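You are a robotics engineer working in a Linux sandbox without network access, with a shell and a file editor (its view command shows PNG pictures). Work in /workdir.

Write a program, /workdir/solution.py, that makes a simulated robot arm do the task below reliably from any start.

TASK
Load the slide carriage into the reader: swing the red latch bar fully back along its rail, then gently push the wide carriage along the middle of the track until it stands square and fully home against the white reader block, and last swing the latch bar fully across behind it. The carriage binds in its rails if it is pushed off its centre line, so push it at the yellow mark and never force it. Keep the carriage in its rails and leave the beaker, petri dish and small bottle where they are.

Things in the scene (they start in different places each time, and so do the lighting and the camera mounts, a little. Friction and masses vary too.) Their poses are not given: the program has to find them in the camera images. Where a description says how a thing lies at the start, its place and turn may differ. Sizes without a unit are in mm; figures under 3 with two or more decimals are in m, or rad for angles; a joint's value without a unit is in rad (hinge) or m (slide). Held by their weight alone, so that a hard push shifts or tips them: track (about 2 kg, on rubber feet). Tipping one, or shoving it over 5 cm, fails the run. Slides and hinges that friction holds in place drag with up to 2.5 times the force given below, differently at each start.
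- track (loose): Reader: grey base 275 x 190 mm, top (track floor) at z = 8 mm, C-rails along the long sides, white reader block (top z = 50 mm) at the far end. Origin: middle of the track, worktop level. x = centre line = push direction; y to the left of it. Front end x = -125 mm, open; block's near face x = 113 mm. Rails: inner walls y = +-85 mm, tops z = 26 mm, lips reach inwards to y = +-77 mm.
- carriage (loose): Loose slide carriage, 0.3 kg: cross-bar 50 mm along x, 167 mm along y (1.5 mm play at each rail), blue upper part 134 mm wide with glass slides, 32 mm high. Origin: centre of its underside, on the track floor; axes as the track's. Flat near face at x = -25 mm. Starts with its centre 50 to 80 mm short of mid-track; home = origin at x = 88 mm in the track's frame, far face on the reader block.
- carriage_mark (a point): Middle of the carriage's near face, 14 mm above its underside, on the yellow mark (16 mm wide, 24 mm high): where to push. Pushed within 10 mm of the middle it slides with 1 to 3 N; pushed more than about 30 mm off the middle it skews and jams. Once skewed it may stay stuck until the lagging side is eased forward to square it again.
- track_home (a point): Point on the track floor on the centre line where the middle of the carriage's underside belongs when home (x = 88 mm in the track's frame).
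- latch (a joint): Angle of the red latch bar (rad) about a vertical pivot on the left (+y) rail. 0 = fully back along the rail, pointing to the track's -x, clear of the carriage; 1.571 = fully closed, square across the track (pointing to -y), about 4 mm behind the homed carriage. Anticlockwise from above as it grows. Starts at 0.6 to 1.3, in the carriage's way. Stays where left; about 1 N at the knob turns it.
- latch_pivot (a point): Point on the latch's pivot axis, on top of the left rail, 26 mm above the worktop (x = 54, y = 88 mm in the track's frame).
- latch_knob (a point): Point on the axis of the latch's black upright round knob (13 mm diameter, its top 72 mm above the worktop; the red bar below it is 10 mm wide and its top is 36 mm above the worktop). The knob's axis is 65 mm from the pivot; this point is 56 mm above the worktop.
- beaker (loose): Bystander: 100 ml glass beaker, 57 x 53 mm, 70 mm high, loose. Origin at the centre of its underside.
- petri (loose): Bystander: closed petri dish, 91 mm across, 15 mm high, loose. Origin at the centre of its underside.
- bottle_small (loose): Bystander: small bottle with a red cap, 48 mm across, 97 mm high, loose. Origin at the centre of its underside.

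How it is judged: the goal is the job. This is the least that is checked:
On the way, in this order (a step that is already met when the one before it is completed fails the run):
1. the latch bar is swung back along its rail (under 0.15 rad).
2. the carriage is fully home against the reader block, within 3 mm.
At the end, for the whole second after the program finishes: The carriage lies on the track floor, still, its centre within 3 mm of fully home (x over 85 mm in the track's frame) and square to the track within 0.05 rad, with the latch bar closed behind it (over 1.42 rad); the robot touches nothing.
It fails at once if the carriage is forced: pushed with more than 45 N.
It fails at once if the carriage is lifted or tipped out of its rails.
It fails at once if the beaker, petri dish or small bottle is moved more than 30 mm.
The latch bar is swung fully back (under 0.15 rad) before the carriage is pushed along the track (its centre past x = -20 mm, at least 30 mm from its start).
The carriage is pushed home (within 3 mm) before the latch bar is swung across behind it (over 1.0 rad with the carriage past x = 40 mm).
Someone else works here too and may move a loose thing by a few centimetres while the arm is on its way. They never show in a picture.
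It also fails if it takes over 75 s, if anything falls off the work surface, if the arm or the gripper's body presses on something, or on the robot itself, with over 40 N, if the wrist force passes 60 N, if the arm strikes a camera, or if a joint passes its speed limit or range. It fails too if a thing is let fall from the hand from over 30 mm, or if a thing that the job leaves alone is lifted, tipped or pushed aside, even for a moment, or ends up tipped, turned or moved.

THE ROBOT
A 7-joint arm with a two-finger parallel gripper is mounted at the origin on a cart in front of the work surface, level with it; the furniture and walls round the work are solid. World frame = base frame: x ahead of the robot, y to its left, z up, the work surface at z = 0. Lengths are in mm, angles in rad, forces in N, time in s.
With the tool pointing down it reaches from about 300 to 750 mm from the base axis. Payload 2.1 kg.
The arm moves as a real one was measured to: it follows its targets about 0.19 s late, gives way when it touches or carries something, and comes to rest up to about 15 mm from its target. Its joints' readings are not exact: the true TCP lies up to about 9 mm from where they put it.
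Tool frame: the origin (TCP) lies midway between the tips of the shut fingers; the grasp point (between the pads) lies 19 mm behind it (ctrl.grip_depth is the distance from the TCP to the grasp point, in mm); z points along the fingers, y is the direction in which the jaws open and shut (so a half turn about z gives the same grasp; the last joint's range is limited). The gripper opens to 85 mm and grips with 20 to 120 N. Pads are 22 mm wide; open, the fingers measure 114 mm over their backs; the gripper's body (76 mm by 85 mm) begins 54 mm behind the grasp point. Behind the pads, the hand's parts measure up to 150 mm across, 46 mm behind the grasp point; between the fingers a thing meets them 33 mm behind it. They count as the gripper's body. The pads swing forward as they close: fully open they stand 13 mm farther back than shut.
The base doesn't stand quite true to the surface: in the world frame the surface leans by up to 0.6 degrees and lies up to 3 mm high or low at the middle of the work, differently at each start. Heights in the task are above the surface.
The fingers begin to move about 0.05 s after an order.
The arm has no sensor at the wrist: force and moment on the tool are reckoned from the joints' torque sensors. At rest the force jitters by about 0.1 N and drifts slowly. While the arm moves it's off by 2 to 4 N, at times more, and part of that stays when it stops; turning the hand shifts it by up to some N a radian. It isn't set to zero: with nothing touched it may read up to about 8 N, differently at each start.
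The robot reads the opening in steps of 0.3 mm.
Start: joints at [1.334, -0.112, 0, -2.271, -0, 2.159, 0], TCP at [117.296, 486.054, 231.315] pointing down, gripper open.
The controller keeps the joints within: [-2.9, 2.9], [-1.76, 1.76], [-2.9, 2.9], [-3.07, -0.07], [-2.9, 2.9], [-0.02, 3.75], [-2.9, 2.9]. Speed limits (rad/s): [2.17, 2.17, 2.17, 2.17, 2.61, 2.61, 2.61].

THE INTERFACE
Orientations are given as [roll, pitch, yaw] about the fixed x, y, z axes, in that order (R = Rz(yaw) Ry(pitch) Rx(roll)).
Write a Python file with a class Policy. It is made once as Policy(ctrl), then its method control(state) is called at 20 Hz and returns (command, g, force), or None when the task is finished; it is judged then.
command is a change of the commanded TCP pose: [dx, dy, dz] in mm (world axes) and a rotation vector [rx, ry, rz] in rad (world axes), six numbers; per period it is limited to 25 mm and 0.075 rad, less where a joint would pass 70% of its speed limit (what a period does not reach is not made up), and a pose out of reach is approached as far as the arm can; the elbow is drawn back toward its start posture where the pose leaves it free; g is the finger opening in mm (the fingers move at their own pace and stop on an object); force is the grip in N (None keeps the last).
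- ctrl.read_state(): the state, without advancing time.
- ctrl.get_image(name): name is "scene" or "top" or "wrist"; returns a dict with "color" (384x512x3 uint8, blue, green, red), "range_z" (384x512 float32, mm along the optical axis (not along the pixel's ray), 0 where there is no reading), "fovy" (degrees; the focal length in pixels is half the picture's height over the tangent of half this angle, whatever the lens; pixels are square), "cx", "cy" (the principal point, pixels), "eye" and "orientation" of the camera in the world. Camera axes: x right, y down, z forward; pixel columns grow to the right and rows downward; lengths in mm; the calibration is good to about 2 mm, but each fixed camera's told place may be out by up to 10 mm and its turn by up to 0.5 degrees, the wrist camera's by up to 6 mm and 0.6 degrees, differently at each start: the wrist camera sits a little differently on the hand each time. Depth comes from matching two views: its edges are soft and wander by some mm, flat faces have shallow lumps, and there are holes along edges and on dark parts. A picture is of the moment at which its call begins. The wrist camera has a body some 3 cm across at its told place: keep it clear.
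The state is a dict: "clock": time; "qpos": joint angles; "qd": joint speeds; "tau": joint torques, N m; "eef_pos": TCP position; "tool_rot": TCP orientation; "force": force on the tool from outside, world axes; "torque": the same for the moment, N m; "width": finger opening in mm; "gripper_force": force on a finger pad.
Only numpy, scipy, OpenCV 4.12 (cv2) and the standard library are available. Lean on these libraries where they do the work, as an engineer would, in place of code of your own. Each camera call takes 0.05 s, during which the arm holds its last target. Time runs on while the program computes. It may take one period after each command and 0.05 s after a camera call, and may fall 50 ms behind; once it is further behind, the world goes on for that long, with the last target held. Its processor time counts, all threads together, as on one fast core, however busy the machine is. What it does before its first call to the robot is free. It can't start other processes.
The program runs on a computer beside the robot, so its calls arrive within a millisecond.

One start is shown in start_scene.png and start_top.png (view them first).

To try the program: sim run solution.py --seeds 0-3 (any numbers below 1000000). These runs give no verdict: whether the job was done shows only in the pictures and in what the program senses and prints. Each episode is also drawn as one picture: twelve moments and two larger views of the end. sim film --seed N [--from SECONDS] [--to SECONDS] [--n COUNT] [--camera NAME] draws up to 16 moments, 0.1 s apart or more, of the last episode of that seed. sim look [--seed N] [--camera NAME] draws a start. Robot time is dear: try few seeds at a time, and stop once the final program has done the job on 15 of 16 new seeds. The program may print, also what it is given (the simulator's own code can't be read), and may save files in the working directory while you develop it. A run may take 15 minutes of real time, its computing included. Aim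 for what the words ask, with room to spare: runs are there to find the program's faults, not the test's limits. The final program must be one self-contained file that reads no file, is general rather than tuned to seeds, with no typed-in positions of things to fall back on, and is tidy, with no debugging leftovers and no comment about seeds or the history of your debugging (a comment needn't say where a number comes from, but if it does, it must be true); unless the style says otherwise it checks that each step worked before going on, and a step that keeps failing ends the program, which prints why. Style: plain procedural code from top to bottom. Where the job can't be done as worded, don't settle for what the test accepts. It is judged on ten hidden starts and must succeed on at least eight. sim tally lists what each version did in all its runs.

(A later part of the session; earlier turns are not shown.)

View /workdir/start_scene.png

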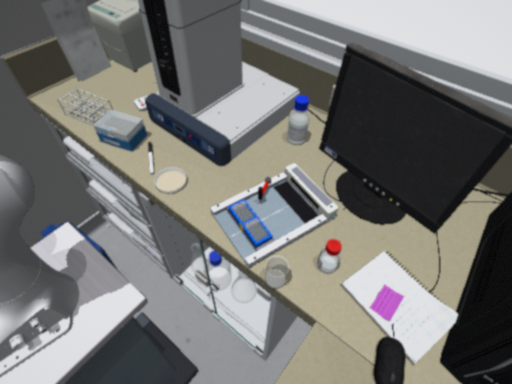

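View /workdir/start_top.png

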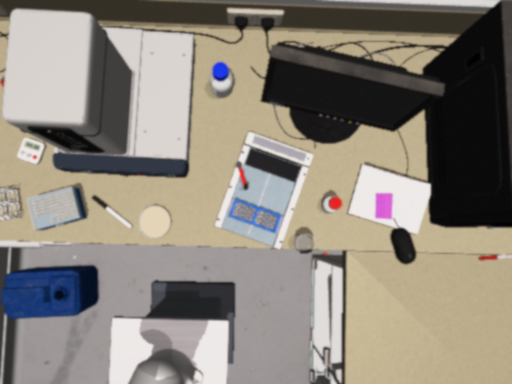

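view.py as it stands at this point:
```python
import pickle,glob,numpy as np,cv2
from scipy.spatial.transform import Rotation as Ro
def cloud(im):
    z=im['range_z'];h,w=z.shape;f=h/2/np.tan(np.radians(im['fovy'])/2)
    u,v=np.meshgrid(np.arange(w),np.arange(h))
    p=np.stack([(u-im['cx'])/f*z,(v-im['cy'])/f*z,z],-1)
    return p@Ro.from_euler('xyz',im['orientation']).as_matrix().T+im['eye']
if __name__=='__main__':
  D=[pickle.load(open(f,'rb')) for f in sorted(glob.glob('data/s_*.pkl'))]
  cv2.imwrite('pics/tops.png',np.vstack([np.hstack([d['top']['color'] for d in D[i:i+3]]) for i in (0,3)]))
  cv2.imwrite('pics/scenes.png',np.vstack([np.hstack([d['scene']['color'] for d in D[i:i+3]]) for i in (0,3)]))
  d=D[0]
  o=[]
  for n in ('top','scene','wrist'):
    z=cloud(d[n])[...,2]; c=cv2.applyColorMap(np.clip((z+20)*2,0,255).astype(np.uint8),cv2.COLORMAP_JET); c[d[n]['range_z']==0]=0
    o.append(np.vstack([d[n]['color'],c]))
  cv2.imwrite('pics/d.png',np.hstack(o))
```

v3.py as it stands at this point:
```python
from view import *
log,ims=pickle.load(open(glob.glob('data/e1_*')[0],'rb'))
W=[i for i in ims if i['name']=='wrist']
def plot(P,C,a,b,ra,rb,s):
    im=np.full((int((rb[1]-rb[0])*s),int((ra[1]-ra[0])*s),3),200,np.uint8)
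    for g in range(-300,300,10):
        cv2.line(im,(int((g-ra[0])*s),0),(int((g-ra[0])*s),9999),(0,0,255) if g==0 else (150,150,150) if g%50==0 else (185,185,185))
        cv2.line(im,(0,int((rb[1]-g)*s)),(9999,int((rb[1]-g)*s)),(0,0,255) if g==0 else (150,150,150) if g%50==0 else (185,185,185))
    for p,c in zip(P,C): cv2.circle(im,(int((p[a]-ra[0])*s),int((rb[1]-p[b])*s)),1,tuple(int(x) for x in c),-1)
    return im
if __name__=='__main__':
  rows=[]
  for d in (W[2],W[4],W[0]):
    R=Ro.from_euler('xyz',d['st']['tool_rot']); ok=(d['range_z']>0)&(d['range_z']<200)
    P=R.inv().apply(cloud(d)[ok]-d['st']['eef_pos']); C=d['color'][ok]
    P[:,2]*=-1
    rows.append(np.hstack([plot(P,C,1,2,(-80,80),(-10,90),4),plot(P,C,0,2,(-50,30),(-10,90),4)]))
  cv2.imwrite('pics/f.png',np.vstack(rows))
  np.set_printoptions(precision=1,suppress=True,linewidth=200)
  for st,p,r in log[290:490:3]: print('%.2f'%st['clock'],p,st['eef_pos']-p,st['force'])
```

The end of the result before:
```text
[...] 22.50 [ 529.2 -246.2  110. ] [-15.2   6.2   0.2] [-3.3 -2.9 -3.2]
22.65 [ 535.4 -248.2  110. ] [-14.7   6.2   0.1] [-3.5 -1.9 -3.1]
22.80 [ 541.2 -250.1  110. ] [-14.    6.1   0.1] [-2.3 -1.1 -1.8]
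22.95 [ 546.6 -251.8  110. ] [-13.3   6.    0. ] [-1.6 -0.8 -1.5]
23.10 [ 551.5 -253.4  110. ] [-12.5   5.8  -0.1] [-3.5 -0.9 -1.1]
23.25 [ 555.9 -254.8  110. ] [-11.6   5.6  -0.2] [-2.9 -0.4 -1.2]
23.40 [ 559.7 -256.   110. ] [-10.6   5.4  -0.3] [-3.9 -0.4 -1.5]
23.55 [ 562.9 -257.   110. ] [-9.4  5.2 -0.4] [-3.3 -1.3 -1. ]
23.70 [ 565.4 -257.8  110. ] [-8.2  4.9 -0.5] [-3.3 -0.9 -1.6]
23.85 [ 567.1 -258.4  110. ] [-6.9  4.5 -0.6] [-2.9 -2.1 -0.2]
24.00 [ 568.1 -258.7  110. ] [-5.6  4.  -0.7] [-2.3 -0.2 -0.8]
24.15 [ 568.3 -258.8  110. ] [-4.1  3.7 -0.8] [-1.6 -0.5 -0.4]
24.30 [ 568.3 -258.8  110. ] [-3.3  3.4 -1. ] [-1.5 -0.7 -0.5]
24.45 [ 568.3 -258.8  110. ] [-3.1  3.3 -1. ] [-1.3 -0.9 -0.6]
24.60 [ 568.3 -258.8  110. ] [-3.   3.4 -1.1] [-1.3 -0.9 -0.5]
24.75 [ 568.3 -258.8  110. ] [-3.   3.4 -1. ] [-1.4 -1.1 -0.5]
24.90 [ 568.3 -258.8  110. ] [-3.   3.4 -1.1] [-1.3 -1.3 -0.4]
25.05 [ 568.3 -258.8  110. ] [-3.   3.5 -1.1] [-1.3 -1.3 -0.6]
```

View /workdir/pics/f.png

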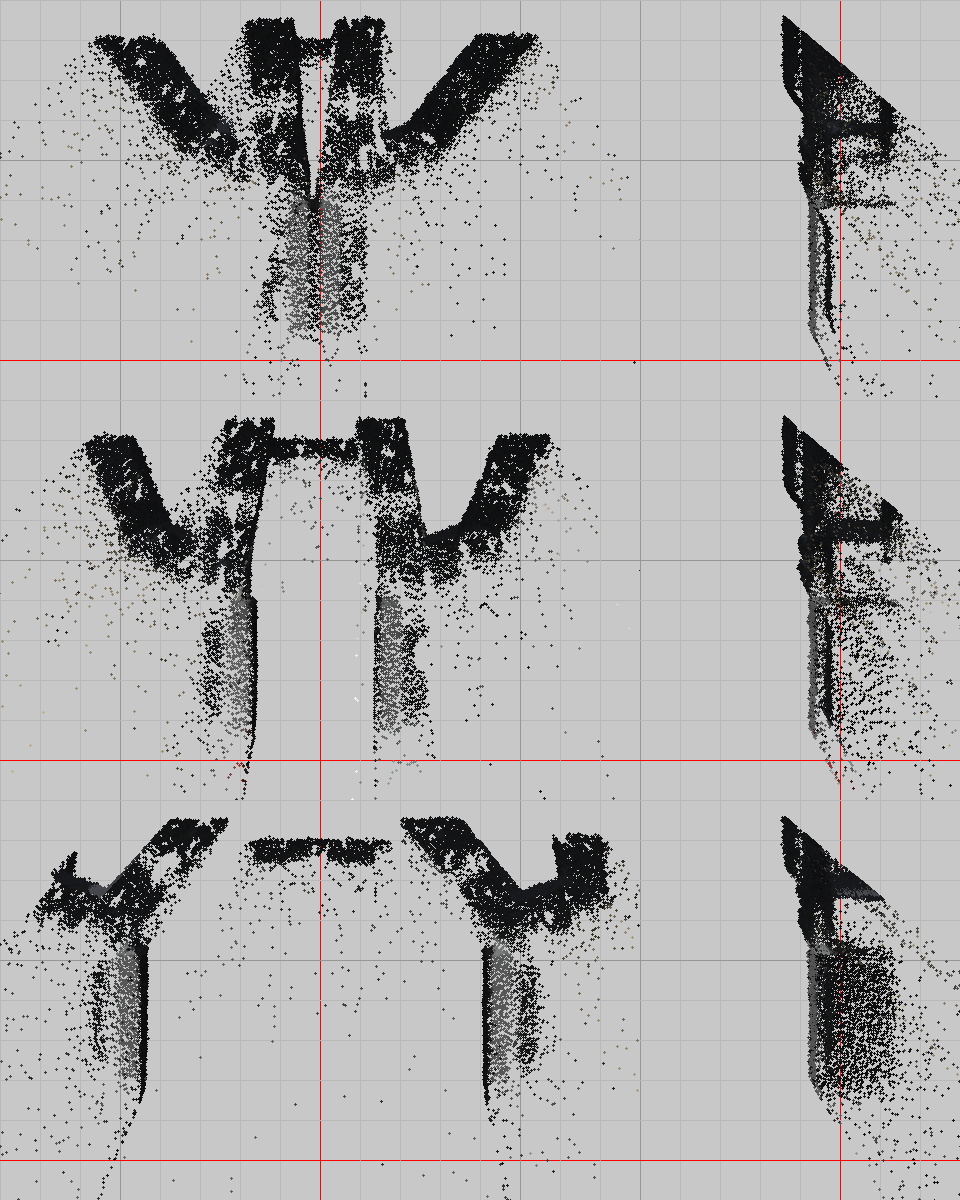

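```bash
cd /workdir; cat > perc.py <<'E'
import cv2
import numpy as np
from scipy.optimize import least_squares
from scipy.spatial.transform import Rotation

TRACK_BOXES = np.array([
    [[-900, -900, -50], [900, 900, 0]],
    [[-125, -95, -50], [150, 95, 8]],
    [[-125, 77, -50], [113, 95, 26]],
    [[-125, -95, -50], [113, -77, 26]],
    [[113, -95, -50], [150, 95, 50]]], float)
PIVOT = np.array([54.0, 88.0])
PAD_HALF=11.

def pixel_rays(image):
    rows, cols = image["range_z"].shape
    focal = rows / 2 / np.tan(np.radians(image["fovy"]) / 2)
    u, v = np.meshgrid(np.arange(cols), np.arange(rows))
    rays = np.dstack([(u - image["cx"]) / focal, (v - image["cy"]) / focal, np.ones(u.shape)])
    return rays @ Rotation.from_euler("xyz", image["orientation"]).as_matrix().T

def mount_error(image, state):
    hand = Rotation.from_euler("xyz", state["tool_rot"]).as_matrix()
    rays = pixel_rays(image) @ hand
    eye = (image["eye"] - state["eef_pos"]) @ hand
    depth = image["range_z"]
    pts = eye + rays * depth[..., None]
    band = pts[(depth > 0) & (np.abs(pts - [-PAD_HALF, 0, -20]) < [15, 20, 8]).all(-1)]
    face = band[band[:, 0] < np.percentile(band[:, 0], 10) + 2]
    x = np.median(face[:, 0]); y = np.mean(np.percentile(face[:, 1], [5, 95]))
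    on_face = eye + rays * ((x - eye[0]) / np.maximum(rays[..., 0], 1e-3))[..., None]
    strip = (depth > 0) & (np.abs(on_face[..., 1] - y) < 5) & (np.abs(on_face[..., 2]) < 14)
    solid = pts[strip][:, 0] < x + 15
    z = np.quantile(on_face[strip][:, 2], solid.mean())
    return np.array([-PAD_HALF - x, -y, -z])

def surface_distance(p):
    lo, hi = TRACK_BOXES[:, 0, None], TRACK_BOXES[:, 1, None]
    out = np.maximum(lo - p, p - hi)
    return (np.linalg.norm(np.maximum(out, 0), axis=2) + np.minimum(out.max(2), 0)).min(0)

def fit(points, origin, rot, scales=(4,1)):
    for sc in scales:
        p = (points - origin) @ rot
        p = p[(np.abs(p - [12, 0, 20]) < [150, 108, 40]).all(1)]
        p = p[::max(1,len(p)//3000)]
        f = lambda d: surface_distance((p - d[:3]) @ Rotation.from_rotvec(d[3:] / 100).as_matrix())
        r = least_squares(f, np.zeros(6), loss="cauchy", f_scale=sc, diff_step=None, max_nfev=15, x_scale='jac',xtol=1e-3,ftol=1e-4)
        origin, rot = origin + rot @ r.x[:3], rot @ Rotation.from_rotvec(r.x[3:] / 100).as_matrix()
    return origin, rot, np.mean(np.abs(r.fun)<2)
E
cat > v4.py <<'E'
from view import *
from v3 import plot
from perc import *
import time
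np.set_printoptions(precision=2,suppress=True,linewidth=200)
log,ims=pickle.load(open(glob.glob('data/e1_*')[0],'rb'))
W=[i for i in ims if i['name']=='wrist']
for d in W:
    if d['st']['width']<1: print(mount_error(d,d['st']))
e=mount_error(W[2],W[2]['st'])
for k,d in enumerate(W[2:]):
    P=cloud(d)+Ro.from_euler('xyz',d['st']['tool_rot']).apply(e); ok=d['range_z']>0
    t=time.time()
    o,R,q=fit(P[ok],np.array([511,-240,5.]),Ro.from_euler('z',-.31).as_matrix())
    print(o,Ro.from_matrix(R).as_euler('xyz',degrees=True),q,time.time()-t)
    p=(P[ok]-o)@R; C=d['color'][ok]
    if k==1: m=(p[:,2]<80)&(p[:,2]>-5); A=plot(p[m],C[m],0,1,(-140,170),(-110,110),4); m2=m&(abs(p[:,0]+20)<15); B=plot(p[m2],C[m2],1,2,(-155,155),(-10,50),4)
    if k==5: m=(abs(p[:,1])<7); C1=plot(p[m],C[m],0,2,(-140,170),(-10,60),4);m=(abs(p[:,1]-30)<7); C3=plot(p[m],C[m],0,2,(-140,170),(-10,60),4)
    if k==6: m=(abs(p[:,1]-45)<25); C2=plot(p[m],C[m],0,2,(-140,170),(-10,80),4)
    if k==0:
        m=(p[:,1]>110)&(p[:,2]>40)&(p[:,2]<150)&(p[:,0]<100); print('instr',np.percentile(p[m],[1,50,99],axis=0))
cv2.imwrite('pics/f.png',np.vstack([A,B,C1,C3,C2]))
E
OMP_NUM_THREADS=1 python3 v4.py
```

View /workdir/pics/f.png

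```text
[-4.37  1.68  5.21]
[-4.23  1.51  4.19]
[-4.24  1.49  5.44]
[-4.21  1.58  4.81]
[-4.31  1.5   4.65]
[ 503.83 -247.35    2.4 ] [  0.01  -0.72 -17.25] 0.774433757368911 0.17598915100097656
instr [[-39.46 207.77  40.99]
 [ 20.88 223.02  77.14]
 [ 98.09 244.56 102.28]]
[ 503.83 -247.34    2.16] [  0.12  -0.69 -17.12] 0.7497584541062802 0.1710052490234375
[ 504.64 -247.57    2.02] [  0.14  -0.75 -17.01] 0.7404198600466512 0.16912221908569336
[ 504.44 -246.7     2.12] [  0.07  -0.61 -17.31] 0.7504976775049768 0.184067964553833
[ 505.05 -247.67    2.05] [ -0.02  -0.92 -16.82] 0.7385382059800665 0.2064378261566162
[ 506.28 -243.45    2.47] [  0.16  -0.7  -16.81] 0.6484121840570317 0.17717790603637695
[ 504.87 -246.86    1.89] [  0.    -0.8  -16.95] 0.7625946657886071 0.179962158203125
[ 504.15 -246.59    2.09] [  0.08  -0.76 -17.11] 0.7633136094674556 0.17149686813354492
```

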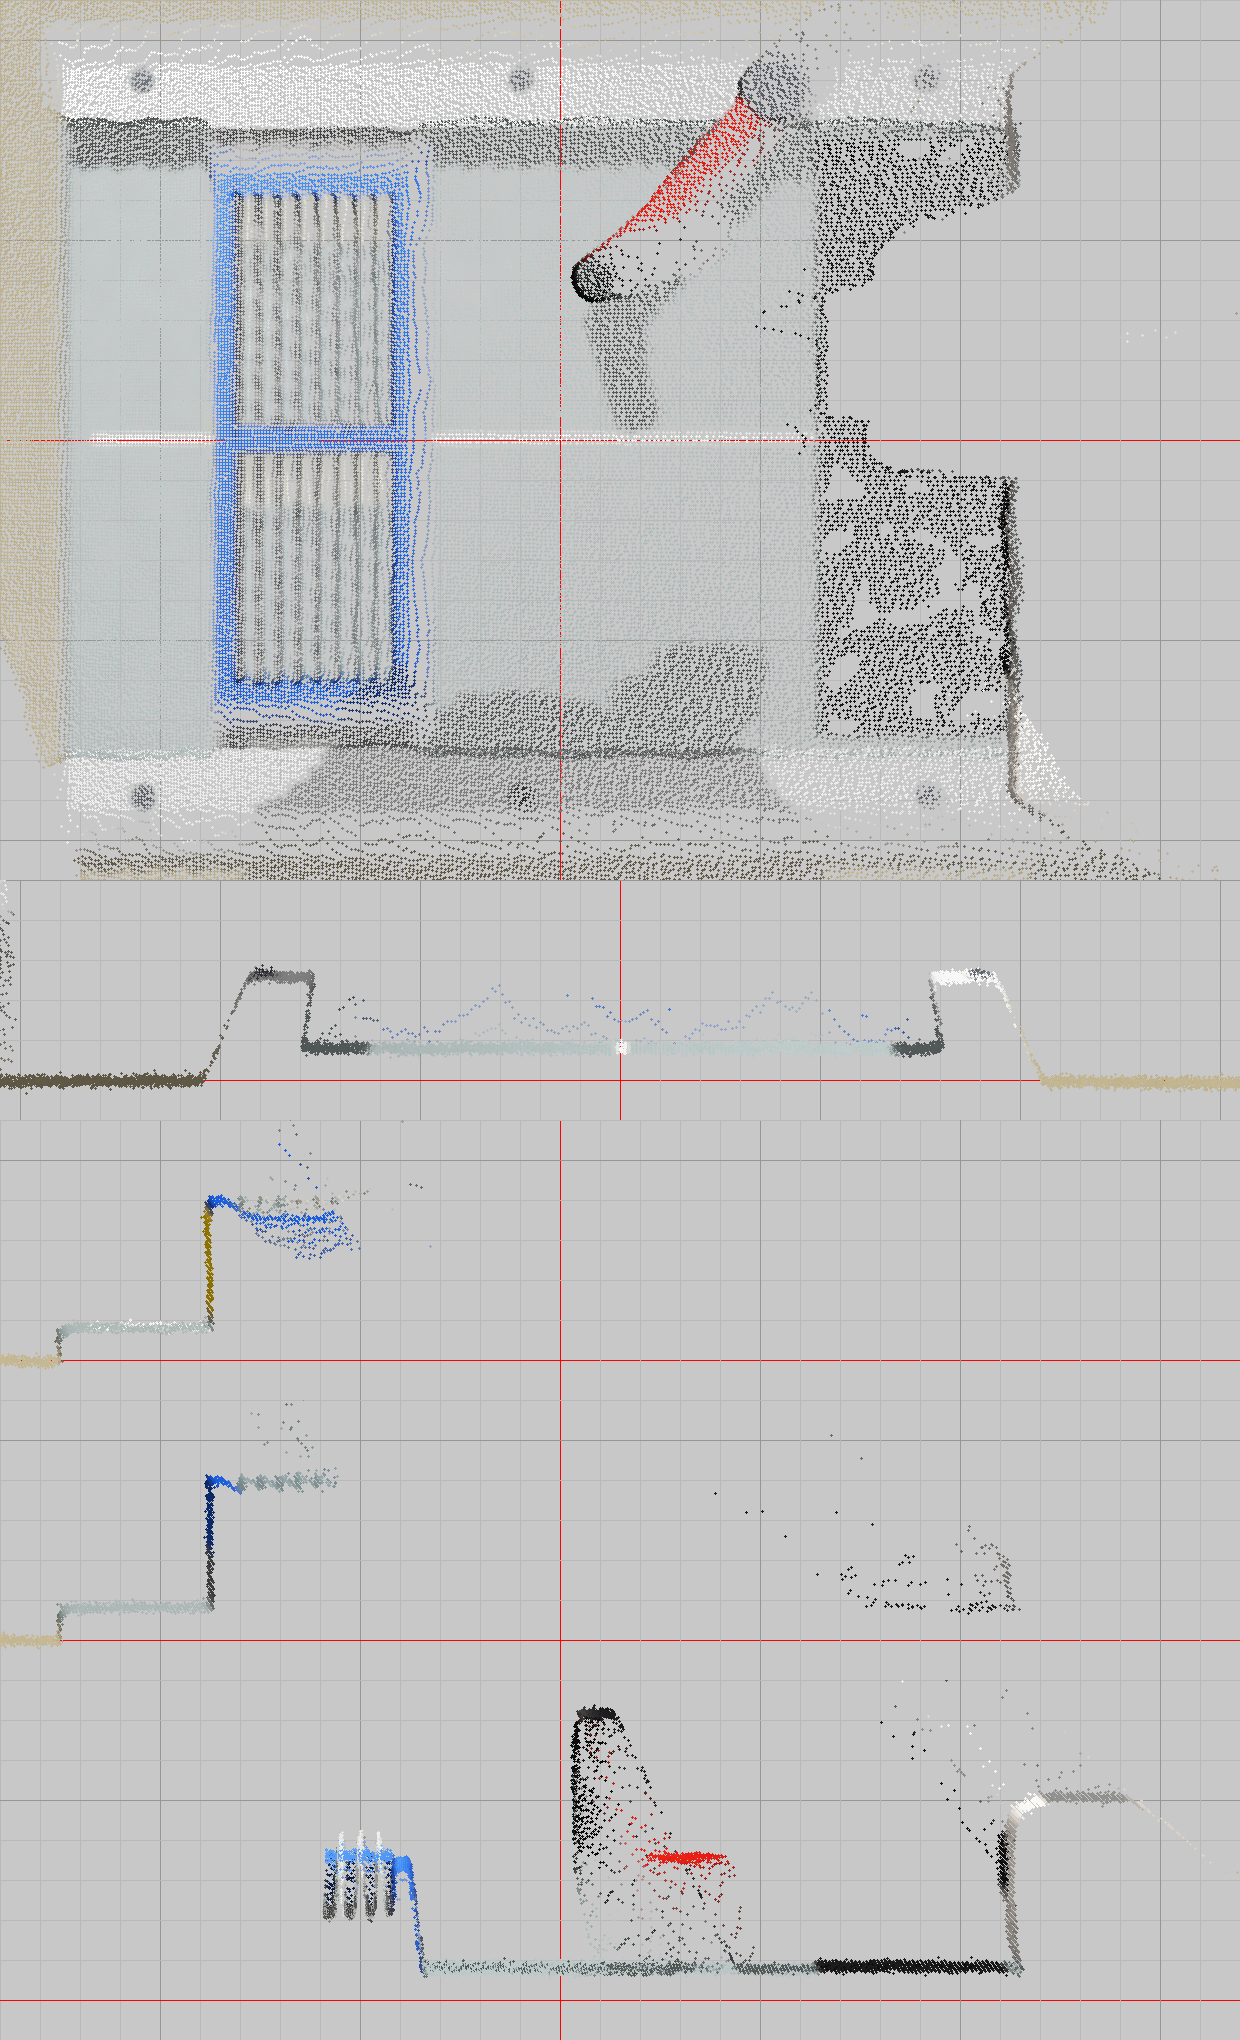

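```bash
cd /workdir; cat > v5.py <<'E'
from view import *
from perc import *
np.set_printoptions(precision=1,suppress=True,linewidth=200)
D=[pickle.load(open(f,'rb')) for f in sorted(glob.glob('data/s_*.pkl'))]
for d in D:
    im=d['top'];P=cloud(im);h=cv2.cvtColor(im['color'],cv2.COLOR_BGR2HSV)
    m=(h[...,0]>100)&(h[...,0]<125)&(h[...,1]>110)&(h[...,2]>90)&(P[...,2]>0)&(P[...,2]<70)&(im['range_z']>0)
    n,lab=cv2.connectedComponents(cv2.dilate(m.astype(np.uint8),np.ones((5,5))))
    for i in range(1,n):
        k=m&(lab==i)
        if k.sum()<30: continue
        (cx,cy),(a,b),an=cv2.minAreaRect(P[k][:,:2].astype(np.float32)); yaw=np.radians(an if a<b else an+90); yaw=(yaw+np.pi/2)%np.pi-np.pi/2
        print('  ',k.sum(),np.array([cx,cy,a,b,np.degrees(yaw)]),np.median(h[k],axis=0),np.median(P[k][:,2]))
        if cy<0 and max(a,b)>120: R=Ro.from_euler('z',yaw).as_matrix(); o=np.array([cx,cy,np.median(P[k][:,2])-32])+R@[65,0,0]
    o,R,q=fit(P[im['range_z']>0],o,R,(8,4,2))
    p=(P[im['range_z']>0]-o)@R
    ob=p[(p[:,2]>80)&(p[:,1]>60)]
    dd=np.linalg.norm(ob[:,:2]-[-11,88],axis=1)
    ob2=p[(p[:,2]>150)&(p[:,0]>100)]
    print(o,Ro.from_matrix(R).as_euler('xyz',degrees=True),q,'clear',np.sort(dd)[3],np.percentile(ob[dd<dd.min()+40][:,2],90),'tall',np.linalg.norm(ob2[:,:2]-[54,23],axis=1).min())
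E
python3 v5.py
```

```text
   292 [ 493.7 -172.2  136.7   50.2  -20.5] [110. 145. 209.] 38.17137702260038
[ 545.8 -190.    10.1] [  0.2   0.3 -19.4] 0.3941304875090953 clear 66.18860653573367 106.90444676829964 tall 159.57265930563452
   312 [ 449.2 -220.3  136.9   50.9  -17.5] [111. 148. 199.] 33.67765981380262
[ 508.4 -237.5    5.1] [  0.9   0.3 -17.9] 0.3721344880285278 clear 125.1128136756728 103.86649203880165 tall 187.878725064868
   35 [453.2 265.5  76.8   4.2 -70.3] [103. 135.  95.] 25.28732736857569
   339 [ 436.5 -172.6   52.9  136.3    4.4] [110. 152. 207.] 23.16117755483583
[ 506.9 -166.1   -3.4] [0.5 0.5 4.1] 0.4138686131386861 clear 74.9265559579004 108.22956246080984 tall 201.16545747578124
   115 [ 429.7 -191.7  131.9   48.2   -5.1] [110. 120. 229.] 27.606150943287503
[ 506.2 -197.    -0.1] [ 0.2 -0.8 -5.3] 0.3949537846615039 clear 78.84538287649373 107.7134047253841 tall 202.61247430577117
   254 [ 474.3 -150.6  132.9   50.7  -13.3] [109. 137. 228.] 24.440821916858113
[ 549.8 -167.8   -4.9] [  1.3   0.1 -13.3] 0.3780086141373195 clear 48.3379805210395 105.59360019352485 tall 163.02178453923116
   269 [ 462.5 -146.1  133.2   49.6  -18.7] [107. 137. 231.] 26.24362265818877
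[ 521.2 -164.4   -5. ] [  0.2   0.9 -18.8] 0.3961622540684965 clear 48.76570441691212 106.2865432531076 tall 178.7776551812432
```

```bash
cd /workdir; cat > solution.py <<'E'
"""Load the slide carriage: swing the latch back, push the carriage home, close the latch.

The top camera finds the track roughly. The wrist camera, calibrated on the fingertips,
measures it again just before every contact and checks the result after it.
Lengths are in mm, angles in rad, forces in N. The functions that move the arm are
generators: they yield one command per control period.
"""
from types import SimpleNamespace

import cv2
import numpy as np
from scipy.optimize import least_squares
from scipy.spatial.transform import Rotation

# Shapes, in the track's frame.
TRACK_BOXES = np.array([                      # [lowest corner, highest corner]
    [[-900, -900, -50], [900, 900, 0]],       # worktop
    [[-125, -95, -50], [150, 95, 8]],         # base
    [[-125, 77, -50], [113, 95, 26]],         # left rail
    [[-125, -95, -50], [113, -77, 26]],       # right rail
    [[113, -95, -50], [150, 95, 50]]], float)  # reader block
PIVOT = np.array([54.0, 88.0])
KNOB_RADIUS = 65.0                            # from the pivot
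KNOB_WIDTH = 13.0
BAR_TOP = 36.0
LATCH_BACK, LATCH_CLOSED = 0.0, np.pi / 2
CARRIAGE_SIZE = np.array([50.0, 134.0])       # its blue part
CARRIAGE_START, CARRIAGE_HOME = -65.0, 88.0   # middle of the range of starts; home
CARRIAGE_HALF = 25.0
MARK_HEIGHT = 22.0
PAD_HALF = 11.0

# What counts as done.
LATCH_TOLERANCE = 0.08
HOME_TOLERANCE = 2.0
SKEW_TOLERANCE = 0.04
ATTEMPTS = 3
DEADLINE = 73.0

# How the hand is held; heights are those of the TCP above the worktop.
SURVEY_HEIGHT = 210.0
HOVER_HEIGHT = 100.0
GRIP_HEIGHT = 52.0
KNOB_OPENING = 36.0
GRIP_FORCE = 20.0
PUSH_LEAN = 0.2                               # fingertips lead, so that only they touch
RUN_UP = 14.0

# Motion and touch.
PERIOD = 0.05
ARM_LAG = 0.2
GAIN_P, GAIN_I = 0.5, 2.5
TRAVEL_SPEED, NEAR_SPEED, TURN_SPEED = 230.0, 50.0, 0.8
LATCH_SPEED = 0.45
PUSH_SPEED, SEAT_SPEED = 30.0, 8.0
BUMP_FORCE = 14.0
SEAT_FORCE = 5.0                              # on top of the force that slides the carriage


class Failure(Exception):
    """The job cannot go on; the message says why."""


# ---------------------------------------------------------------- seeing

def pixel_rays(image):
    """World direction of every pixel, scaled to unit length along the optical axis."""
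    rows, cols = image["range_z"].shape
    focal = rows / 2 / np.tan(np.radians(image["fovy"]) / 2)
    u, v = np.meshgrid(np.arange(cols), np.arange(rows))
    rays = np.dstack([(u - image["cx"]) / focal, (v - image["cy"]) / focal, np.ones(u.shape)])
    return rays @ Rotation.from_euler("xyz", image["orientation"]).as_matrix().T


def point_cloud(image):
    """World position of every pixel, NaN where there is no depth."""
    depth = np.where(image["range_z"] > 0, image["range_z"], np.nan)
    return image["eye"] + pixel_rays(image) * depth[..., None]


def colour_masks(image):
    """The blue, the red and the yellow pixels."""
    hue, saturation, value = cv2.split(cv2.cvtColor(image["color"], cv2.COLOR_BGR2HSV))
    lit = value > 35
    return (lit & (hue > 100) & (hue < 125) & (saturation > 90),
            lit & ((hue < 10) | (hue > 170)) & (saturation > 110),
            lit & (hue > 15) & (hue < 35) & (saturation > 170))


def within(points, low, high):
    return ((points > low) & (points < high)).all(axis=-1)


def to_world(track, point):
    return track.origin + track.rot.apply(point)


def to_track(track, points):
    return (points - track.origin) @ track.rot.as_matrix()


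def find_track_roughly(image):
    """Track pose from above: a blue patch of the carriage's size with the red bar ahead."""
    points = point_cloud(image)
    blue, red, _ = colour_masks(image)
    low = (points[..., 2] > 10) & (points[..., 2] < 58)
    blue &= low
    red_xy = points[red & low][:, :2]
    count, labels = cv2.connectedComponents(cv2.dilate(blue.astype(np.uint8), np.ones((7, 7))))
    best, best_misfit = None, 45.0
    for label in range(1, count):
        patch = points[blue & (labels == label)]
        centre, size, degrees = cv2.minAreaRect(patch[:, :2].astype(np.float32))
        misfit = np.abs(np.sort(size) - CARRIAGE_SIZE).sum()
        bar = red_xy[np.linalg.norm(red_xy - centre, axis=1) < 170] - centre
        if misfit > best_misfit or len(bar) < 8:
            continue
        yaw = np.radians(degrees if size[0] < size[1] else degrees + 90)
        if np.median(bar @ [np.cos(yaw), np.sin(yaw)]) < 0:
            yaw += np.pi
        rot = Rotation.from_euler("z", yaw)
        best = SimpleNamespace(origin=[*centre, 0] - rot.apply([CARRIAGE_START, 0, 0]), rot=rot)
        best_misfit = misfit
    return best


def measure_mount_error(image, state):
    """Shift, in tool axes, that puts the shut fingertips in the picture where they really are."""
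    hand = Rotation.from_euler("xyz", state["tool_rot"]).as_matrix()
    eye = (image["eye"] - state["eef_pos"]) @ hand
    points = (point_cloud(image) - state["eef_pos"]) @ hand
    pads = points[within(points, [-PAD_HALF - 12, -20, -28], [-PAD_HALF + 12, 20, -12])]
    if len(pads) < 100:
        return None
    # The pads' edges that face the camera give x and y.
    edges = pads[pads[:, 0] < np.percentile(pads[:, 0], 10) + 2]
    x, y = np.median(edges[:, 0]), np.percentile(edges[:, 1], [5, 95]).mean()
    # The place in that plane where the fingers stop hiding the background gives z.
    rays = pixel_rays(image) @ hand
    in_plane = eye + rays * ((x - eye[0]) / np.maximum(rays[..., :1], 1e-3))
    strip = within(in_plane, [x - 1, y - 5, -14], [x + 1, y + 5, 14]) & (image["range_z"] > 0)
    z = np.quantile(in_plane[strip][:, 2], np.mean(points[strip][:, 0] < x + 15))
    error = np.array([-PAD_HALF - x, -y, -z])
    return error if np.abs(error).max() < 11 else None


def thinned(points, count):
    return points[np.linspace(0, len(points) - 1, min(count, len(points))).astype(int)]


def search_track(points, guess):
    """The shift and turn of the guess, on a coarse grid, that explains most of the heights."""
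    local = to_track(guess, points)
    local = thinned(local[within(local, [-175, -145, -20], [200, 145, 65])], 700)
    if len(local) < 700:
        return None
    worktop = np.percentile(local[:, 2], 10)
    cell, reach = 4.0, 15
    axis = np.arange(-100, 101) * cell
    heights = np.zeros((len(axis), len(axis)), np.float32)
    for low, high in TRACK_BOXES:
        heights[np.ix_((axis >= low[0]) & (axis <= high[0]),
                       (axis >= low[1]) & (axis <= high[1]))] = high[2]
    windows = np.lib.stride_tricks.sliding_window_view(heights, (2 * reach + 1,) * 2)
    seen = (local[:, 2] - worktop).astype(np.float32)[:, None, None]
    best, best_score = None, -1
    for yaw in np.linspace(-0.36, 0.36, 19):
        turn = Rotation.from_euler("z", yaw)
        i, j = np.rint((turn.inv().apply(local)[:, :2] - axis[0]) / cell).astype(int).T - reach
        score = (np.abs(windows[i, j] - seen) < 4).sum(axis=0)
        if score.max() > best_score:
            best_score = score.max()
            shift = (reach - np.array(np.unravel_index(score.argmax(), score.shape))) * cell
            best = SimpleNamespace(origin=to_world(guess, turn.apply([*shift, worktop])),
                                   rot=guess.rot * turn)
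    return best


def surface_distance(points):
    """Signed distance of points in the track's frame from the track and the worktop."""
    outside = np.maximum(TRACK_BOXES[:, :1] - points, points - TRACK_BOXES[:, 1:])
    distance = np.linalg.norm(np.maximum(outside, 0), axis=2) + np.minimum(outside.max(axis=2), 0)
    return distance.min(axis=0)


def fit_track(points, track):
    """Refine a track pose on the depth points; None if the track's shape doesn't fit them."""
    for softness in (3.0, 1.0):
        local = to_track(track, points)
        local = thinned(local[within(local, [-140, -108, -10], [160, 108, 58])], 3000)
        if len(local) < 3000:
            return None
        fit = least_squares(
            lambda move: surface_distance((local - move[:3]) @ Rotation.from_rotvec(move[3:]).as_matrix()),
            np.zeros(6), loss="cauchy", f_scale=softness, x_scale=[1, 1, 1, 0.01, 0.01, 0.01],
            ftol=1e-4, max_nfev=15)
        track = SimpleNamespace(origin=to_world(track, fit.x[:3]),
                                rot=track.rot * Rotation.from_rotvec(fit.x[3:]))
    on_rails = within(np.abs(local[:, :2]), [0, 80], [110, 92])
    rails_fit = on_rails.sum() > 50 and np.mean(np.abs(fit.fun[on_rails]) < 2.5) > 0.5
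    return track if rails_fit and np.mean(np.abs(fit.fun) < 2.5) > 0.5 else None


def measure_latch(red):
    """Latch angle from red points in the track's frame; None if the bar isn't in view."""
    spokes = PIVOT - red[np.abs(red[:, 2] - BAR_TOP) < 2.5][:, :2]
    spokes = spokes[np.abs(np.linalg.norm(spokes, axis=1) - 38) < 20]
    if len(spokes) < 25:
        return None
    return float(np.median(np.arctan2(spokes[:, 1], spokes[:, 0])))


def measure_carriage(blue):
    """The carriage's x and skew from the near edge of its blue part; None if not in view."""
    blue = blue[within(blue, [-135, -62, 24], [120, 62, 44])]
    edge = []
    for y in np.arange(-55, 56, 10):
        strip = blue[np.abs(blue[:, 1] - y) < 5]
        if len(strip) > 15:
            near = strip[strip[:, 0] < np.percentile(strip[:, 0], 5) + 1.5]
            edge.append([y, np.median(near[:, 0])])
    if len(edge) < 7:
        return None
    slope, face = theilslopes(*np.array(edge).T[::-1], method="joint")[:2]
    return SimpleNamespace(x=face + CARRIAGE_HALF, skew=-slope)


def measure_mark(yellow):
    """Middle of the yellow mark in the track's frame; None if it isn't in view."""
    yellow = yellow[within(yellow, [-120, -16, 11], [75, 16, 38])]
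    if len(yellow) < 25:
        return None
    return np.array([np.median(yellow[:, 0]), np.percentile(yellow[:, 1], [5, 95]).mean(), MARK_HEIGHT])


def look(arm, guess):
    """Measure the track, and what can be seen of latch, carriage and mark, with the wrist camera."""
    for _ in range(ATTEMPTS):
        image = arm.ctrl.get_image("wrist")
        hand = Rotation.from_euler("xyz", arm.state["tool_rot"])
        points = point_cloud(image) + hand.apply(arm.mount_error)
        sample = points[::2, ::2].reshape(-1, 3)
        track = search_track(sample, guess)
        track = track and fit_track(sample, track)
        if track:
            blue, red, yellow = (to_track(track, points[mask]) for mask in colour_masks(image))
            track.latch = measure_latch(red)
            track.carriage = measure_carriage(blue)
            track.mark = measure_mark(yellow)
            return track
    return None


# ---------------------------------------------------------------- moving

def step(arm, position, rot, free=None):
    """One period toward a pose. Feedback takes out the arm's friction and sag.

    While the hand is tied to the latch, `free` is the one direction that is corrected.
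    """
    arm.expected += (arm.position - arm.expected) * PERIOD / ARM_LAG
    error = np.clip(arm.expected - arm.state["eef_pos"], -4, 4)
    if free is None:
        arm.trim = np.clip(arm.trim + GAIN_I * PERIOD * error, -25, 25)
        target = position + arm.trim + GAIN_P * error
    else:
        arm.drive = np.clip(arm.drive + GAIN_I * PERIOD * (error @ free), -15, 15)
        target = position + arm.trim + (arm.drive + GAIN_P * (error @ free)) * free
    command = np.r_[target - arm.target, (rot * arm.rot.inv()).as_rotvec()]
    arm.position, arm.rot, arm.target = position, rot, target
    arm.state = yield command, arm.opening, GRIP_FORCE
    arm.force += 0.5 * (arm.state["force"] - arm.force)
    if arm.state["clock"] > DEADLINE:
        raise Failure("out of time")


def ramp(seconds):
    """Progress from 0 to 1, a value for each period, starting and ending at rest."""
    share = np.linspace(0, 1, max(6, int(seconds / PERIOD)) + 1)[1:]
    return share ** 2 * (3 - 2 * share)


def hold(arm, seconds, free=None):
    for _ in range(round(seconds / PERIOD)):
        yield from step(arm, arm.position, arm.rot, free)


def settle(arm):
    """Wait, for a second at most, until the TCP has reached its place."""
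    yield from hold(arm, 0.3)
    for _ in range(14):
        if np.linalg.norm(arm.position - arm.state["eef_pos"]) < 1.2:
            break
        yield from hold(arm, PERIOD)


def move(arm, position, rot, speed, guarded=False):
    """Move in a straight line. A guarded move stops and returns False if it bumps into something."""
    start, start_rot, resting = arm.position, arm.rot, arm.force.copy()
    turn = (rot * start_rot.inv()).as_rotvec()
    seconds = max(np.linalg.norm(position - start) / speed, np.linalg.norm(turn) / TURN_SPEED)
    for share in ramp(seconds):
        yield from step(arm, start + share * (position - start),
                        Rotation.from_rotvec(share * turn) * start_rot)
        if guarded and np.linalg.norm(arm.force - resting) > BUMP_FORCE:
            arm.position = arm.state["eef_pos"].copy()
            return False
    return True


def hand_rotation(track, yaw=0.0, lean=0.0):
    return track.rot * Rotation.from_euler("xyz", [np.pi, -lean, yaw])


def rise(arm, track):
    """Lift the fingers straight up, clear of everything on the track."""
    x, y, z = to_track(track, arm.position)
    if z < HOVER_HEIGHT - 5:
        yield from move(arm, to_world(track, [x, y, HOVER_HEIGHT]), arm.rot, 1.5 * NEAR_SPEED)
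        yield from settle(arm)


# ---------------------------------------------------------------- the steps of the job

def calibrate_wrist_camera(arm):
    errors = [measure_mount_error(arm.ctrl.get_image("wrist"), arm.state) for _ in range(3)]
    errors = [error for error in errors if error is not None]
    if not errors:
        raise Failure("the wrist camera does not show the fingertips")
    arm.mount_error = np.median(errors, axis=0)


def go_above_track(arm, track):
    yield from move(arm, to_world(track, [0, 0, SURVEY_HEIGHT]), hand_rotation(track), TRAVEL_SPEED)
    yield from settle(arm)


def survey(arm, track):
    """Measure track, latch and carriage from high above, where nothing hides them."""
    for _ in range(ATTEMPTS):
        yield from go_above_track(arm, track)
        seen = look(arm, track)
        if seen and seen.latch is not None and seen.carriage:
            return seen
        track = seen or track
    raise Failure("the wrist camera does not find the track with its latch and carriage")


def observe(arm, track, part):
    """Measure the track and one of its parts from here or, failing that, from high above."""
    seen = look(arm, track)
    if seen and getattr(seen, part) is not None:
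        return seen
    return (yield from survey(arm, seen or track))


def knob_pose(track, angle, height):
    """Hand pose on the knob's axis. The jaws lie along the bar, which keeps the hand slim beside the rail."""
    xy = PIVOT - KNOB_RADIUS * np.array([np.cos(angle), np.sin(angle)])
    return to_world(track, [*xy, height]), hand_rotation(track, angle - np.pi / 2)


def hover_over_knob(arm, track):
    """Come over the knob, and follow it if it has been moved meanwhile."""
    for _ in range(ATTEMPTS + 1):
        yield from move(arm, *knob_pose(track, track.latch, HOVER_HEIGHT), TRAVEL_SPEED / 2)
        yield from settle(arm)
        track = yield from observe(arm, track, "latch")
        if np.linalg.norm(knob_pose(track, track.latch, HOVER_HEIGHT)[0] - arm.position) < 6:
            return track
    raise Failure("cannot line the hand up with the latch knob")


def grip_knob(arm, track):
    """Lower the fingers round the knob and close them; True if they hold it."""
    if not (yield from move(arm, *knob_pose(track, track.latch, GRIP_HEIGHT), NEAR_SPEED, guarded=True)):
        return False
    yield from settle(arm)
    arm.opening, arm.drive = 0.0, 0.0
    yield from hold(arm, 0.7, free=np.zeros(3))
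    return abs(arm.state["width"] - KNOB_WIDTH) < 3


def turn_knob(arm, track, goal):
    """Carry the gripped knob along its arc, stopping early if it resists."""
    resting = arm.force.copy()
    shares = np.r_[ramp(abs(goal - track.latch) / LATCH_SPEED), np.ones(10)]
    for angle in track.latch + shares * (goal - track.latch):
        tangent = track.rot.apply([np.sin(angle), -np.cos(angle), 0])
        yield from step(arm, *knob_pose(track, angle, GRIP_HEIGHT), free=tangent)
        if np.linalg.norm(arm.force - resting) > BUMP_FORCE:
            arm.position = arm.state["eef_pos"].copy()
            break


def swing_latch(arm, track, goal):
    for _ in range(ATTEMPTS):
        arm.opening = KNOB_OPENING
        track = yield from hover_over_knob(arm, track)
        if (yield from grip_knob(arm, track)):
            yield from turn_knob(arm, track, goal)
        arm.opening = KNOB_OPENING
        yield from hold(arm, 0.5, free=np.zeros(3))
        yield from rise(arm, track)
        track = yield from observe(arm, track, "latch")
        print(f"latch at {track.latch:.3f} rad, wanted {goal:.3f}")
        if abs(track.latch - goal) < LATCH_TOLERANCE:
            return track
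    raise Failure(f"the latch does not go to {goal:.2f} rad")


def push_pose(track, x, y, height=MARK_HEIGHT):
    """Hand pose that has the leading edge of the shut fingertips at a point over the track."""
    rot = hand_rotation(track, lean=PUSH_LEAN)
    return to_world(track, [x, y, height]) - rot.apply([PAD_HALF, 0, 0]), rot


def hover_behind_mark(arm, track):
    """Come over the floor behind the yellow mark, and follow it if it has been moved meanwhile."""
    for _ in range(ATTEMPTS + 1):
        if not track.carriage:
            track = yield from survey(arm, track)
        x = track.carriage.x - CARRIAGE_HALF - RUN_UP
        yield from move(arm, *push_pose(track, x, 0, HOVER_HEIGHT), TRAVEL_SPEED / 2)
        yield from settle(arm)
        track = yield from observe(arm, track, "carriage")
        if track.mark is not None:
            wanted, _ = push_pose(track, track.mark[0] - RUN_UP, track.mark[1], HOVER_HEIGHT)
            if np.linalg.norm(wanted - arm.position) < 8:
                return track
    raise Failure("cannot line the hand up with the yellow mark")


def push_to_block(arm, track):
    """Push along the track until the carriage is felt to stop; True if that is at the block."""
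    forward = track.rot.apply([1, 0, 0])
    resting = arm.force.copy()
    x, y = track.mark[0] - RUN_UP, track.mark[1]
    home = CARRIAGE_HOME - CARRIAGE_HALF
    sliding, speed = [0.0], 0.0
    while x < home + 15:
        speed = min(speed + 3, np.interp(x, [home - 20, home - 6], [PUSH_SPEED, SEAT_SPEED]))
        x += speed * PERIOD
        yield from step(arm, *push_pose(track, x, y))
        reached = x - (arm.position - arm.state["eef_pos"]) @ forward
        load = (resting - arm.force) @ forward
        if reached < home - 6:
            sliding.append(load)
        elif load > np.median(sliding[-30:]) + SEAT_FORCE and arm.trim @ forward > 0:
            return True
        if np.linalg.norm(arm.force - resting) > BUMP_FORCE:
            return reached > home - 6
    return False


def is_home(carriage):
    return carriage.x > CARRIAGE_HOME - HOME_TOLERANCE and abs(carriage.skew) < SKEW_TOLERANCE


def push_carriage_home(arm, track):
    for _ in range(ATTEMPTS):
        arm.opening = 0.0
        track = yield from hover_behind_mark(arm, track)
        seated = False
        start = push_pose(track, track.mark[0] - RUN_UP, track.mark[1])
        if (yield from move(arm, *start, NEAR_SPEED, guarded=True)):
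            yield from settle(arm)
            free_trim = arm.trim.copy()
            seated = yield from push_to_block(arm, track)
            arm.position, arm.trim = arm.state["eef_pos"].copy(), free_trim
            arm.expected = arm.position.copy()
            yield from move(arm, arm.position - track.rot.apply([25, 0, 0]), arm.rot, NEAR_SPEED)
        yield from rise(arm, track)
        track = yield from observe(arm, track, "carriage")
        print(f"carriage at x = {track.carriage.x:.1f} mm, skew {track.carriage.skew:.3f} rad, "
              f"block {'felt' if seated else 'not felt'}")
        if seated and is_home(track.carriage):
            return track
    raise Failure("the carriage does not go home under a gentle push")


def load_carriage(arm):
    for _ in range(ATTEMPTS):
        track = find_track_roughly(arm.ctrl.get_image("top"))
        if track:
            break
    else:
        raise Failure("the top camera does not find the carriage and the latch")
    yield from go_above_track(arm, track)
    calibrate_wrist_camera(arm)
    track = yield from observe(arm, track, "latch")

    track = yield from swing_latch(arm, track, LATCH_BACK)
    track = yield from push_carriage_home(arm, track)
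    if track.latch is None:
        track = yield from survey(arm, track)
    track = yield from swing_latch(arm, track, LATCH_CLOSED)

    track = yield from survey(arm, track)
    if not is_home(track.carriage) or abs(track.latch - LATCH_CLOSED) > 1.5 * LATCH_TOLERANCE:
        raise Failure(f"the last look shows the carriage at x = {track.carriage.x:.1f} mm "
                      f"and the latch at {track.latch:.3f} rad")
    print(f"done: carriage at x = {track.carriage.x:.1f} mm, latch at {track.latch:.3f} rad")


def run(ctrl):
    state = ctrl.read_state()
    here = np.array(state["eef_pos"], float)
    arm = SimpleNamespace(
        ctrl=ctrl, state=state, force=np.array(state["force"], float), opening=0.0,
        position=here, rot=Rotation.from_euler("xyz", state["tool_rot"]),  # pose wanted now
        expected=here.copy(),           # where the lagging TCP should be
        target=here.copy(),             # position last sent to the controller
        trim=np.zeros(3), drive=0.0,    # integrated errors: in free motion; along the latch's arc
        mount_error=np.zeros(3))
    try:
        yield from load_carriage(arm)
    except Failure as reason:
        print(f"stopped: {reason}")


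class Policy:
    def __init__(self, ctrl):
        self.job = run(ctrl)
        self.started = False

    def control(self, state):
        try:
            command = self.job.send(state if self.started else None)
        except StopIteration:
            return None
        self.started = True
        return command
E
sed -i 's/^from scipy.spatial.transform import Rotation$/&\nfrom scipy.stats import theilslopes/' solution.py
cat > t1.py <<'E'
from view import *
import solution as S, time
from types import SimpleNamespace as N
np.set_printoptions(precision=2,suppress=True,linewidth=200)
for f in sorted(glob.glob('data/s_*.pkl')):
    t=S.find_track_roughly(pickle.load(open(f,'rb'))['top']); print(t.origin,t.rot.as_euler('xyz',degrees=True))
log,ims=pickle.load(open(glob.glob('data/e1_*')[0],'rb'))
W=[i for i in ims if i['name']=='wrist']
e=S.measure_mount_error(W[2],W[2]['st']);print(e)
rng=np.random.default_rng(0)
for d in W[2:]:
  for k in range(3):
    arm=N(ctrl=N(get_image=lambda n:d),state=d['st'],mount_error=e)
    g=N(origin=np.array([504,-247,2.])+rng.uniform(-1,1,3)*[40,40,8],rot=Ro.from_euler('z',-.3+rng.uniform(-.25,.25)))
    t0=time.time();t=S.look(arm,g)
    print(t and (t.origin,t.rot.as_euler('xyz',degrees=True),t.latch,t.carriage,t.mark),round(time.time()-t0,2))
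E
OMP_NUM_THREADS=1 python3 t1.py
```

```text
[ 554.51 -195.04    0.  ] [  0.     0.   -20.67]
[ 511.27 -239.89    0.  ] [  0.     0.   -17.72]
[ 501.54 -167.88    0.  ] [0.   0.   4.26]
[ 494.62 -197.12    0.  ] [ 0.    0.   -4.86]
[ 538.08 -164.94    0.  ] [  0.    0.  -12.9]
[ 524.07 -167.07    0.  ] [  0.     0.   -18.75]
[-4.23  1.51  4.19]
(array([ 503.65, -247.84,    2.37]), array([  0.04,  -0.72, -17.25]), 0.785873795038355, namespace(x=np.float64(-60.30504830079768), skew=np.float64(-0.0042960900607023214)), None) 0.12
(array([ 503.61, -247.95,    2.38]), array([  0.02,  -0.73, -17.34]), 0.7795193896998843, namespace(x=np.float64(-60.26853750333768), skew=np.float64(0.006211440509410142)), None) 0.11
(array([ 503.63, -247.85,    2.38]), array([  0.07,  -0.71, -17.37]), 0.7794526654112238, namespace(x=np.float64(-60.2429703945638), skew=np.float64(0.004248661651634301)), None) 0.12
(array([ 503.71, -247.31,    2.09]), array([  0.06,  -0.68, -17.  ]), 0.7923194747740314, namespace(x=np.float64(-60.292839909288574), skew=np.float64(-0.0017246588834688562)), None) 0.13
(array([ 503.58, -247.78,    2.1 ]), array([  0.08,  -0.71, -17.19]), 0.7768631410875131, namespace(x=np.float64(-60.33689219890252), skew=np.float64(0.0018070167878016085)), None) 0.13
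(array([ 503.73, -247.13,    2.11]), array([  0.08,  -0.71, -17.07]), 0.7941407910314698, namespace(x=np.float64(-60.27353939977763), skew=np.float64(-0.000133863272380097)), None) 0.11
(array([ 504.81, -247.11,    1.99]), array([  0.12,  -0.76, -16.97]), 0.7742518500379546, namespace(x=np.float64(-60.606365937586304), skew=np.float64(0.005780889842431769)), None) 0.12
(array([ 504.81, -247.  ,    2.02]), array([  0.11,  -0.76, -16.98]), 0.7760899245155574, namespace(x=np.float64(-60.54744462490058), skew=np.float64(0.007077647806711109)), None) 0.12
(array([ 504.7 , -247.  ,    2.05]), array([  0.09,  -0.77, -17.14]), 0.7743528744767945, namespace(x=np.float64(-60.47440650578065), skew=np.float64(0.01063984712797297)), None) 0.14
(array([ 504.47, -246.68,    2.1 ]), array([  0.12,  -0.6 , -17.37]), 0.8080341048832609, namespace(x=np.float64(-60.44710954062768), skew=np.float64(0.009581530312385223)), None) 0.11
(array([ 504.46, -246.88,    2.08]), array([  0.09,  -0.59, -17.45]), 0.7993891984421697, namespace(x=np.float64(-60.48600220252058), skew=np.float64(0.012292743067950784)), None) 0.11
(array([ 504.43, -246.76,    2.08]), array([  0.11,  -0.6 , -17.4 ]), 0.8050812062258866, namespace(x=np.float64(-60.4326007636262), skew=np.float64(0.010339635582840324)), None) 0.12
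(array([ 504.85, -247.77,    2.08]), array([ -0.  ,  -0.93, -16.93]), 0.7663249800396288, namespace(x=np.float64(-60.55792329830102), skew=np.float64(0.0017248544388107031)), None) 0.15
(array([ 505.04, -247.49,    2.03]), array([ -0.01,  -0.92, -16.88]), 0.7708597725808026, namespace(x=np.float64(-60.59774445512235), skew=np.float64(-0.0002664474354884779)), None) 0.15
(array([ 504.89, -247.78,    2.03]), array([ -0.02,  -0.91, -16.94]), 0.7649367773790849, namespace(x=np.float64(-60.59832313320891), skew=np.float64(0.002013786166773541)), None) 0.13
(array([ 506.34, -243.25,    2.48]), array([  0.16,  -0.74, -16.89]), None, namespace(x=np.float64(-62.47259371356188), skew=np.float64(0.002905475482765022)), array([-87.83,  -0.14,  22.  ])) 0.12
(array([ 506.41, -243.19,    2.53]), array([  0.19,  -0.76, -16.84]), None, namespace(x=np.float64(-62.50724926594003), skew=np.float64(0.001992628085695092)), array([-87.86,  -0.13,  22.  ])) 0.11
(array([ 506.35, -243.33,    2.51]), array([  0.18,  -0.74, -16.88]), None, namespace(x=np.float64(-62.51466936841601), skew=np.float64(0.002333648040831804)), array([-87.86,  -0.03,  22.  ])) 0.12
(array([ 504.77, -246.92,    1.85]), array([ -0.  ,  -0.82, -16.93]), 0.804218920128417, namespace(x=np.float64(-16.151330817975627), skew=np.float64(-0.0014840046938627517)), None) 0.11
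(array([ 504.85, -246.84,    1.89]), array([  0.04,  -0.81, -16.96]), 0.8040222934838833, namespace(x=np.float64(-16.214148887845653), skew=np.float64(-0.0009300770498137084)), None) 0.11
(array([ 504.85, -246.8 ,    1.89]), array([  0.02,  -0.82, -16.96]), 0.8051946404468316, namespace(x=np.float64(-16.204048490720005), skew=np.float64(-0.0014380637436261956)), None) 0.11
(array([ 503.8 , -246.93,    2.12]), array([  0.01,  -0.77, -17.21]), 0.8031172875655783, namespace(x=np.float64(-60.176252573288934), skew=np.float64(-0.000895634063544419)), None) 0.12
(array([ 503.73, -246.8 ,    2.1 ]), array([  0.04,  -0.76, -17.35]), 0.80001561691817, namespace(x=np.float64(-60.10283880525688), skew=np.float64(0.001833328527436471)), None) 0.11
(array([ 503.75, -247.19,    2.11]), array([  0.04,  -0.75, -17.16]), 0.7961611226300809, namespace(x=np.float64(-60.22848131354286), skew=np.float64(-0.0017707893590370595)), None) 0.11
```

```bash
cd /workdir; python3 - <<'E'
s=open('solution.py').read()
s=s.replace("        if len(strip) > 15:\n","        if len(strip) > 15 and np.ptp(strip[:, 0]) > 38:      # both its rims are in view\n")
s=s.replace(" and arm.trim @ forward > 0","")
open('solution.py','w').write(s)
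E
cat > hooks.py <<'E'

import pickle,time,sys
LOG=[];IMS=[];G={}
_step,_look,_P=step,look,Policy
def step(arm,position,rot,free=None):
    G['arm']=arm
    f=sys._getframe(1);names=[]
    while f and f.f_code.co_name!='control': names.append(f.f_code.co_name); f=f.f_back
    yield from _step(arm,position,rot,free)
    LOG.append(dict(st=arm.state,pos=arm.position.copy(),exp=arm.expected.copy(),trim=arm.trim.copy(),drive=arm.drive,names=names,track=G.get('t')))
def look(arm,guess):
    c=arm.ctrl
    def gi(n):
        im=c.get_image(n); IMS.append(dict(im,st=arm.state,e=arm.mount_error,guess=(guess.origin,guess.rot.as_rotvec()))); return im
    arm.ctrl=SimpleNamespace(get_image=gi); t=_look(arm,guess); arm.ctrl=c
    if t:
        G['t']=(t.origin,t.rot.as_rotvec())
        print('%.1f look'%arm.state['clock'],np.round(t.origin,1),np.round(t.rot.as_euler('xyz',degrees=True),1),'latch',t.latch and round(t.latch,3),'car',t.carriage and (round(float(t.carriage.x),1),round(float(t.carriage.skew),3)),'mark',None if t.mark is None else np.round(t.mark[:2],1),'tcp',np.round(to_track(t,arm.state['eef_pos']),1))
    else: print('%.1f look failed'%arm.state['clock'])
    return t
class Policy(_P):
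    def control(s,st):
        r=_P.control(s,st)
        if r is None:
            n='/workdir/data/r_%d.pkl'%int(time.time()*1000); print(n,np.round(G['arm'].mount_error,1)); pickle.dump((LOG,IMS),open(n,'wb'))
        return r
E
cat solution.py hooks.py > dev.py; sim run dev.py --seeds 0-1
```

```text
seed 0: ran (34.74 s, 0.39 s of it while the program computed)
  peaks (forces smoothed over 0.04 s; joint_speed as a share of its limit): {'wrist_N': 10.48, 'joint_speed': 0.63}
  printed:
    4.5 look [ 544.9 -201.3    3.1] [ -0.7  -0.8 -18.7] latch 1.004 car (-54.3, -0.005) mark None tcp [ 13.    7.3 206. ]
    6.8 look [ 545.1 -199.6    3.4] [ -0.7  -0.6 -18.3] latch 0.99 car (-54.4, -0.0) mark None tcp [21.1 33.2 98.3]
    13.1 look [ 546.6 -197.5    3.7] [ -0.3  -0.3 -18.5] latch -0.009 car None mark None tcp [-12.   86.8  99.1]
    latch at -0.009 rad, wanted 0.000
    15.4 look [ 544.9 -201.3    3.2] [ -0.8  -0.8 -18.8] latch 0.084 car (-54.3, 0.0) mark None tcp [  2.6   3.  210.6]
    17.9 look [ 547.7 -194.7    3.7] [ -0.7  -0.8 -18.5] latch None car (-56.0, 0.002) mark [-81.5  -0.6] tcp [-108.9   -7.2  100.1]
    30.5 look [ 546.1 -198.4    3. ] [ -0.8  -0.7 -18.5] latch 0.087 car None mark [62.9 -1.1] tcp [ 24.5   6.3 102.6]
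    32.0 look [ 544.2 -201.     3.2] [ -0.8  -0.8 -18.9] latch 0.094 car None mark [62.9 -0.8] tcp [ -1.5   4.3 209.6]
    32.6 look [ 544.3 -201.     3.1] [ -0.8  -0.8 -18.7] latch 0.099 car None mark [62.9 -1.4] tcp [ -0.8  -1.1 210.2]
    33.3 look [ 544.4 -201.2    3.1] [ -0.8  -0.8 -18.8] latch 0.091 car None mark [62.7 -1. ] tcp [ -0.5  -1.  209.8]
    stopped: the wrist camera does not find the track with its latch and carriage
    /workdir/data/r_1799217449021.pkl [-2.5  2.6  9.2]
seed 1: ran (35.63 s, 0.42 s of it while the program computed)
  peaks (forces smoothed over 0.04 s; joint_speed as a share of its limit): {'wrist_N': 8.08, 'joint_speed': 0.61}
  printed:
    4.3 look [ 5.199e+02 -1.888e+02 -4.000e-01] [-0.9 -0.2  5.4] latch 1.223 car (-70.8, 0.0) mark None tcp [-10.8  17.1 210.4]
    6.6 look [ 5.201e+02 -1.879e+02  3.000e-01] [-0.9 -0.2  5.6] latch 1.217 car (-71.0, -0.004) mark None tcp [34.5 25.9 97.5]
    13.4 look [ 521.6 -185.5    0.9] [-0.8 -0.1  5.5] latch -0.002 car None mark None tcp [-13.3  86.   99.2]
    latch at -0.002 rad, wanted 0.000
    15.8 look [ 5.194e+02 -1.892e+02 -5.000e-01] [-1.  -0.2  5.2] latch 0.051 car (-70.9, 0.001) mark None tcp [  4.    3.5 211.5]
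    18.3 look [ 519.5 -182.8    0.6] [-0.9 -0.3  5.6] latch None car (-70.9, -0.002) mark [-96.2  -0.5] tcp [-124.1   -4.7   99. ]
    31.2 look [ 520.2 -186.8    0. ] [-1.  -0.2  5.4] latch 0.069 car None mark [62.5  0.3] tcp [ 23.5   4.7 102. ]
    32.7 look [ 519.1 -189.2   -0.6] [-1.  -0.2  5.7] latch 0.046 car None mark [62.4  0.2] tcp [ -1.1   3.7 210.3]
    33.5 look [ 518.9 -188.8   -0.6] [-1.  -0.2  5.2] latch 0.058 car None mark [62.8  0.3] tcp [ -1.   -0.6 209.8]
    34.2 look [ 518.5 -188.1   -0.6] [-1.  -0.2  5.6] latch 0.079 car None mark [62.7 -1.1] tcp [  0.3  -0.8 210.1]
    stopped: the wrist camera does not find the track with its latch and carriage
    /workdir/data/r_1799217450405.pkl [-2.4 -3.3  6.4]
seed 0 drawn, picture: /workdir/pics/film_9_0.png
seed 1 drawn, picture: /workdir/pics/film_9_1.png
2 run
```

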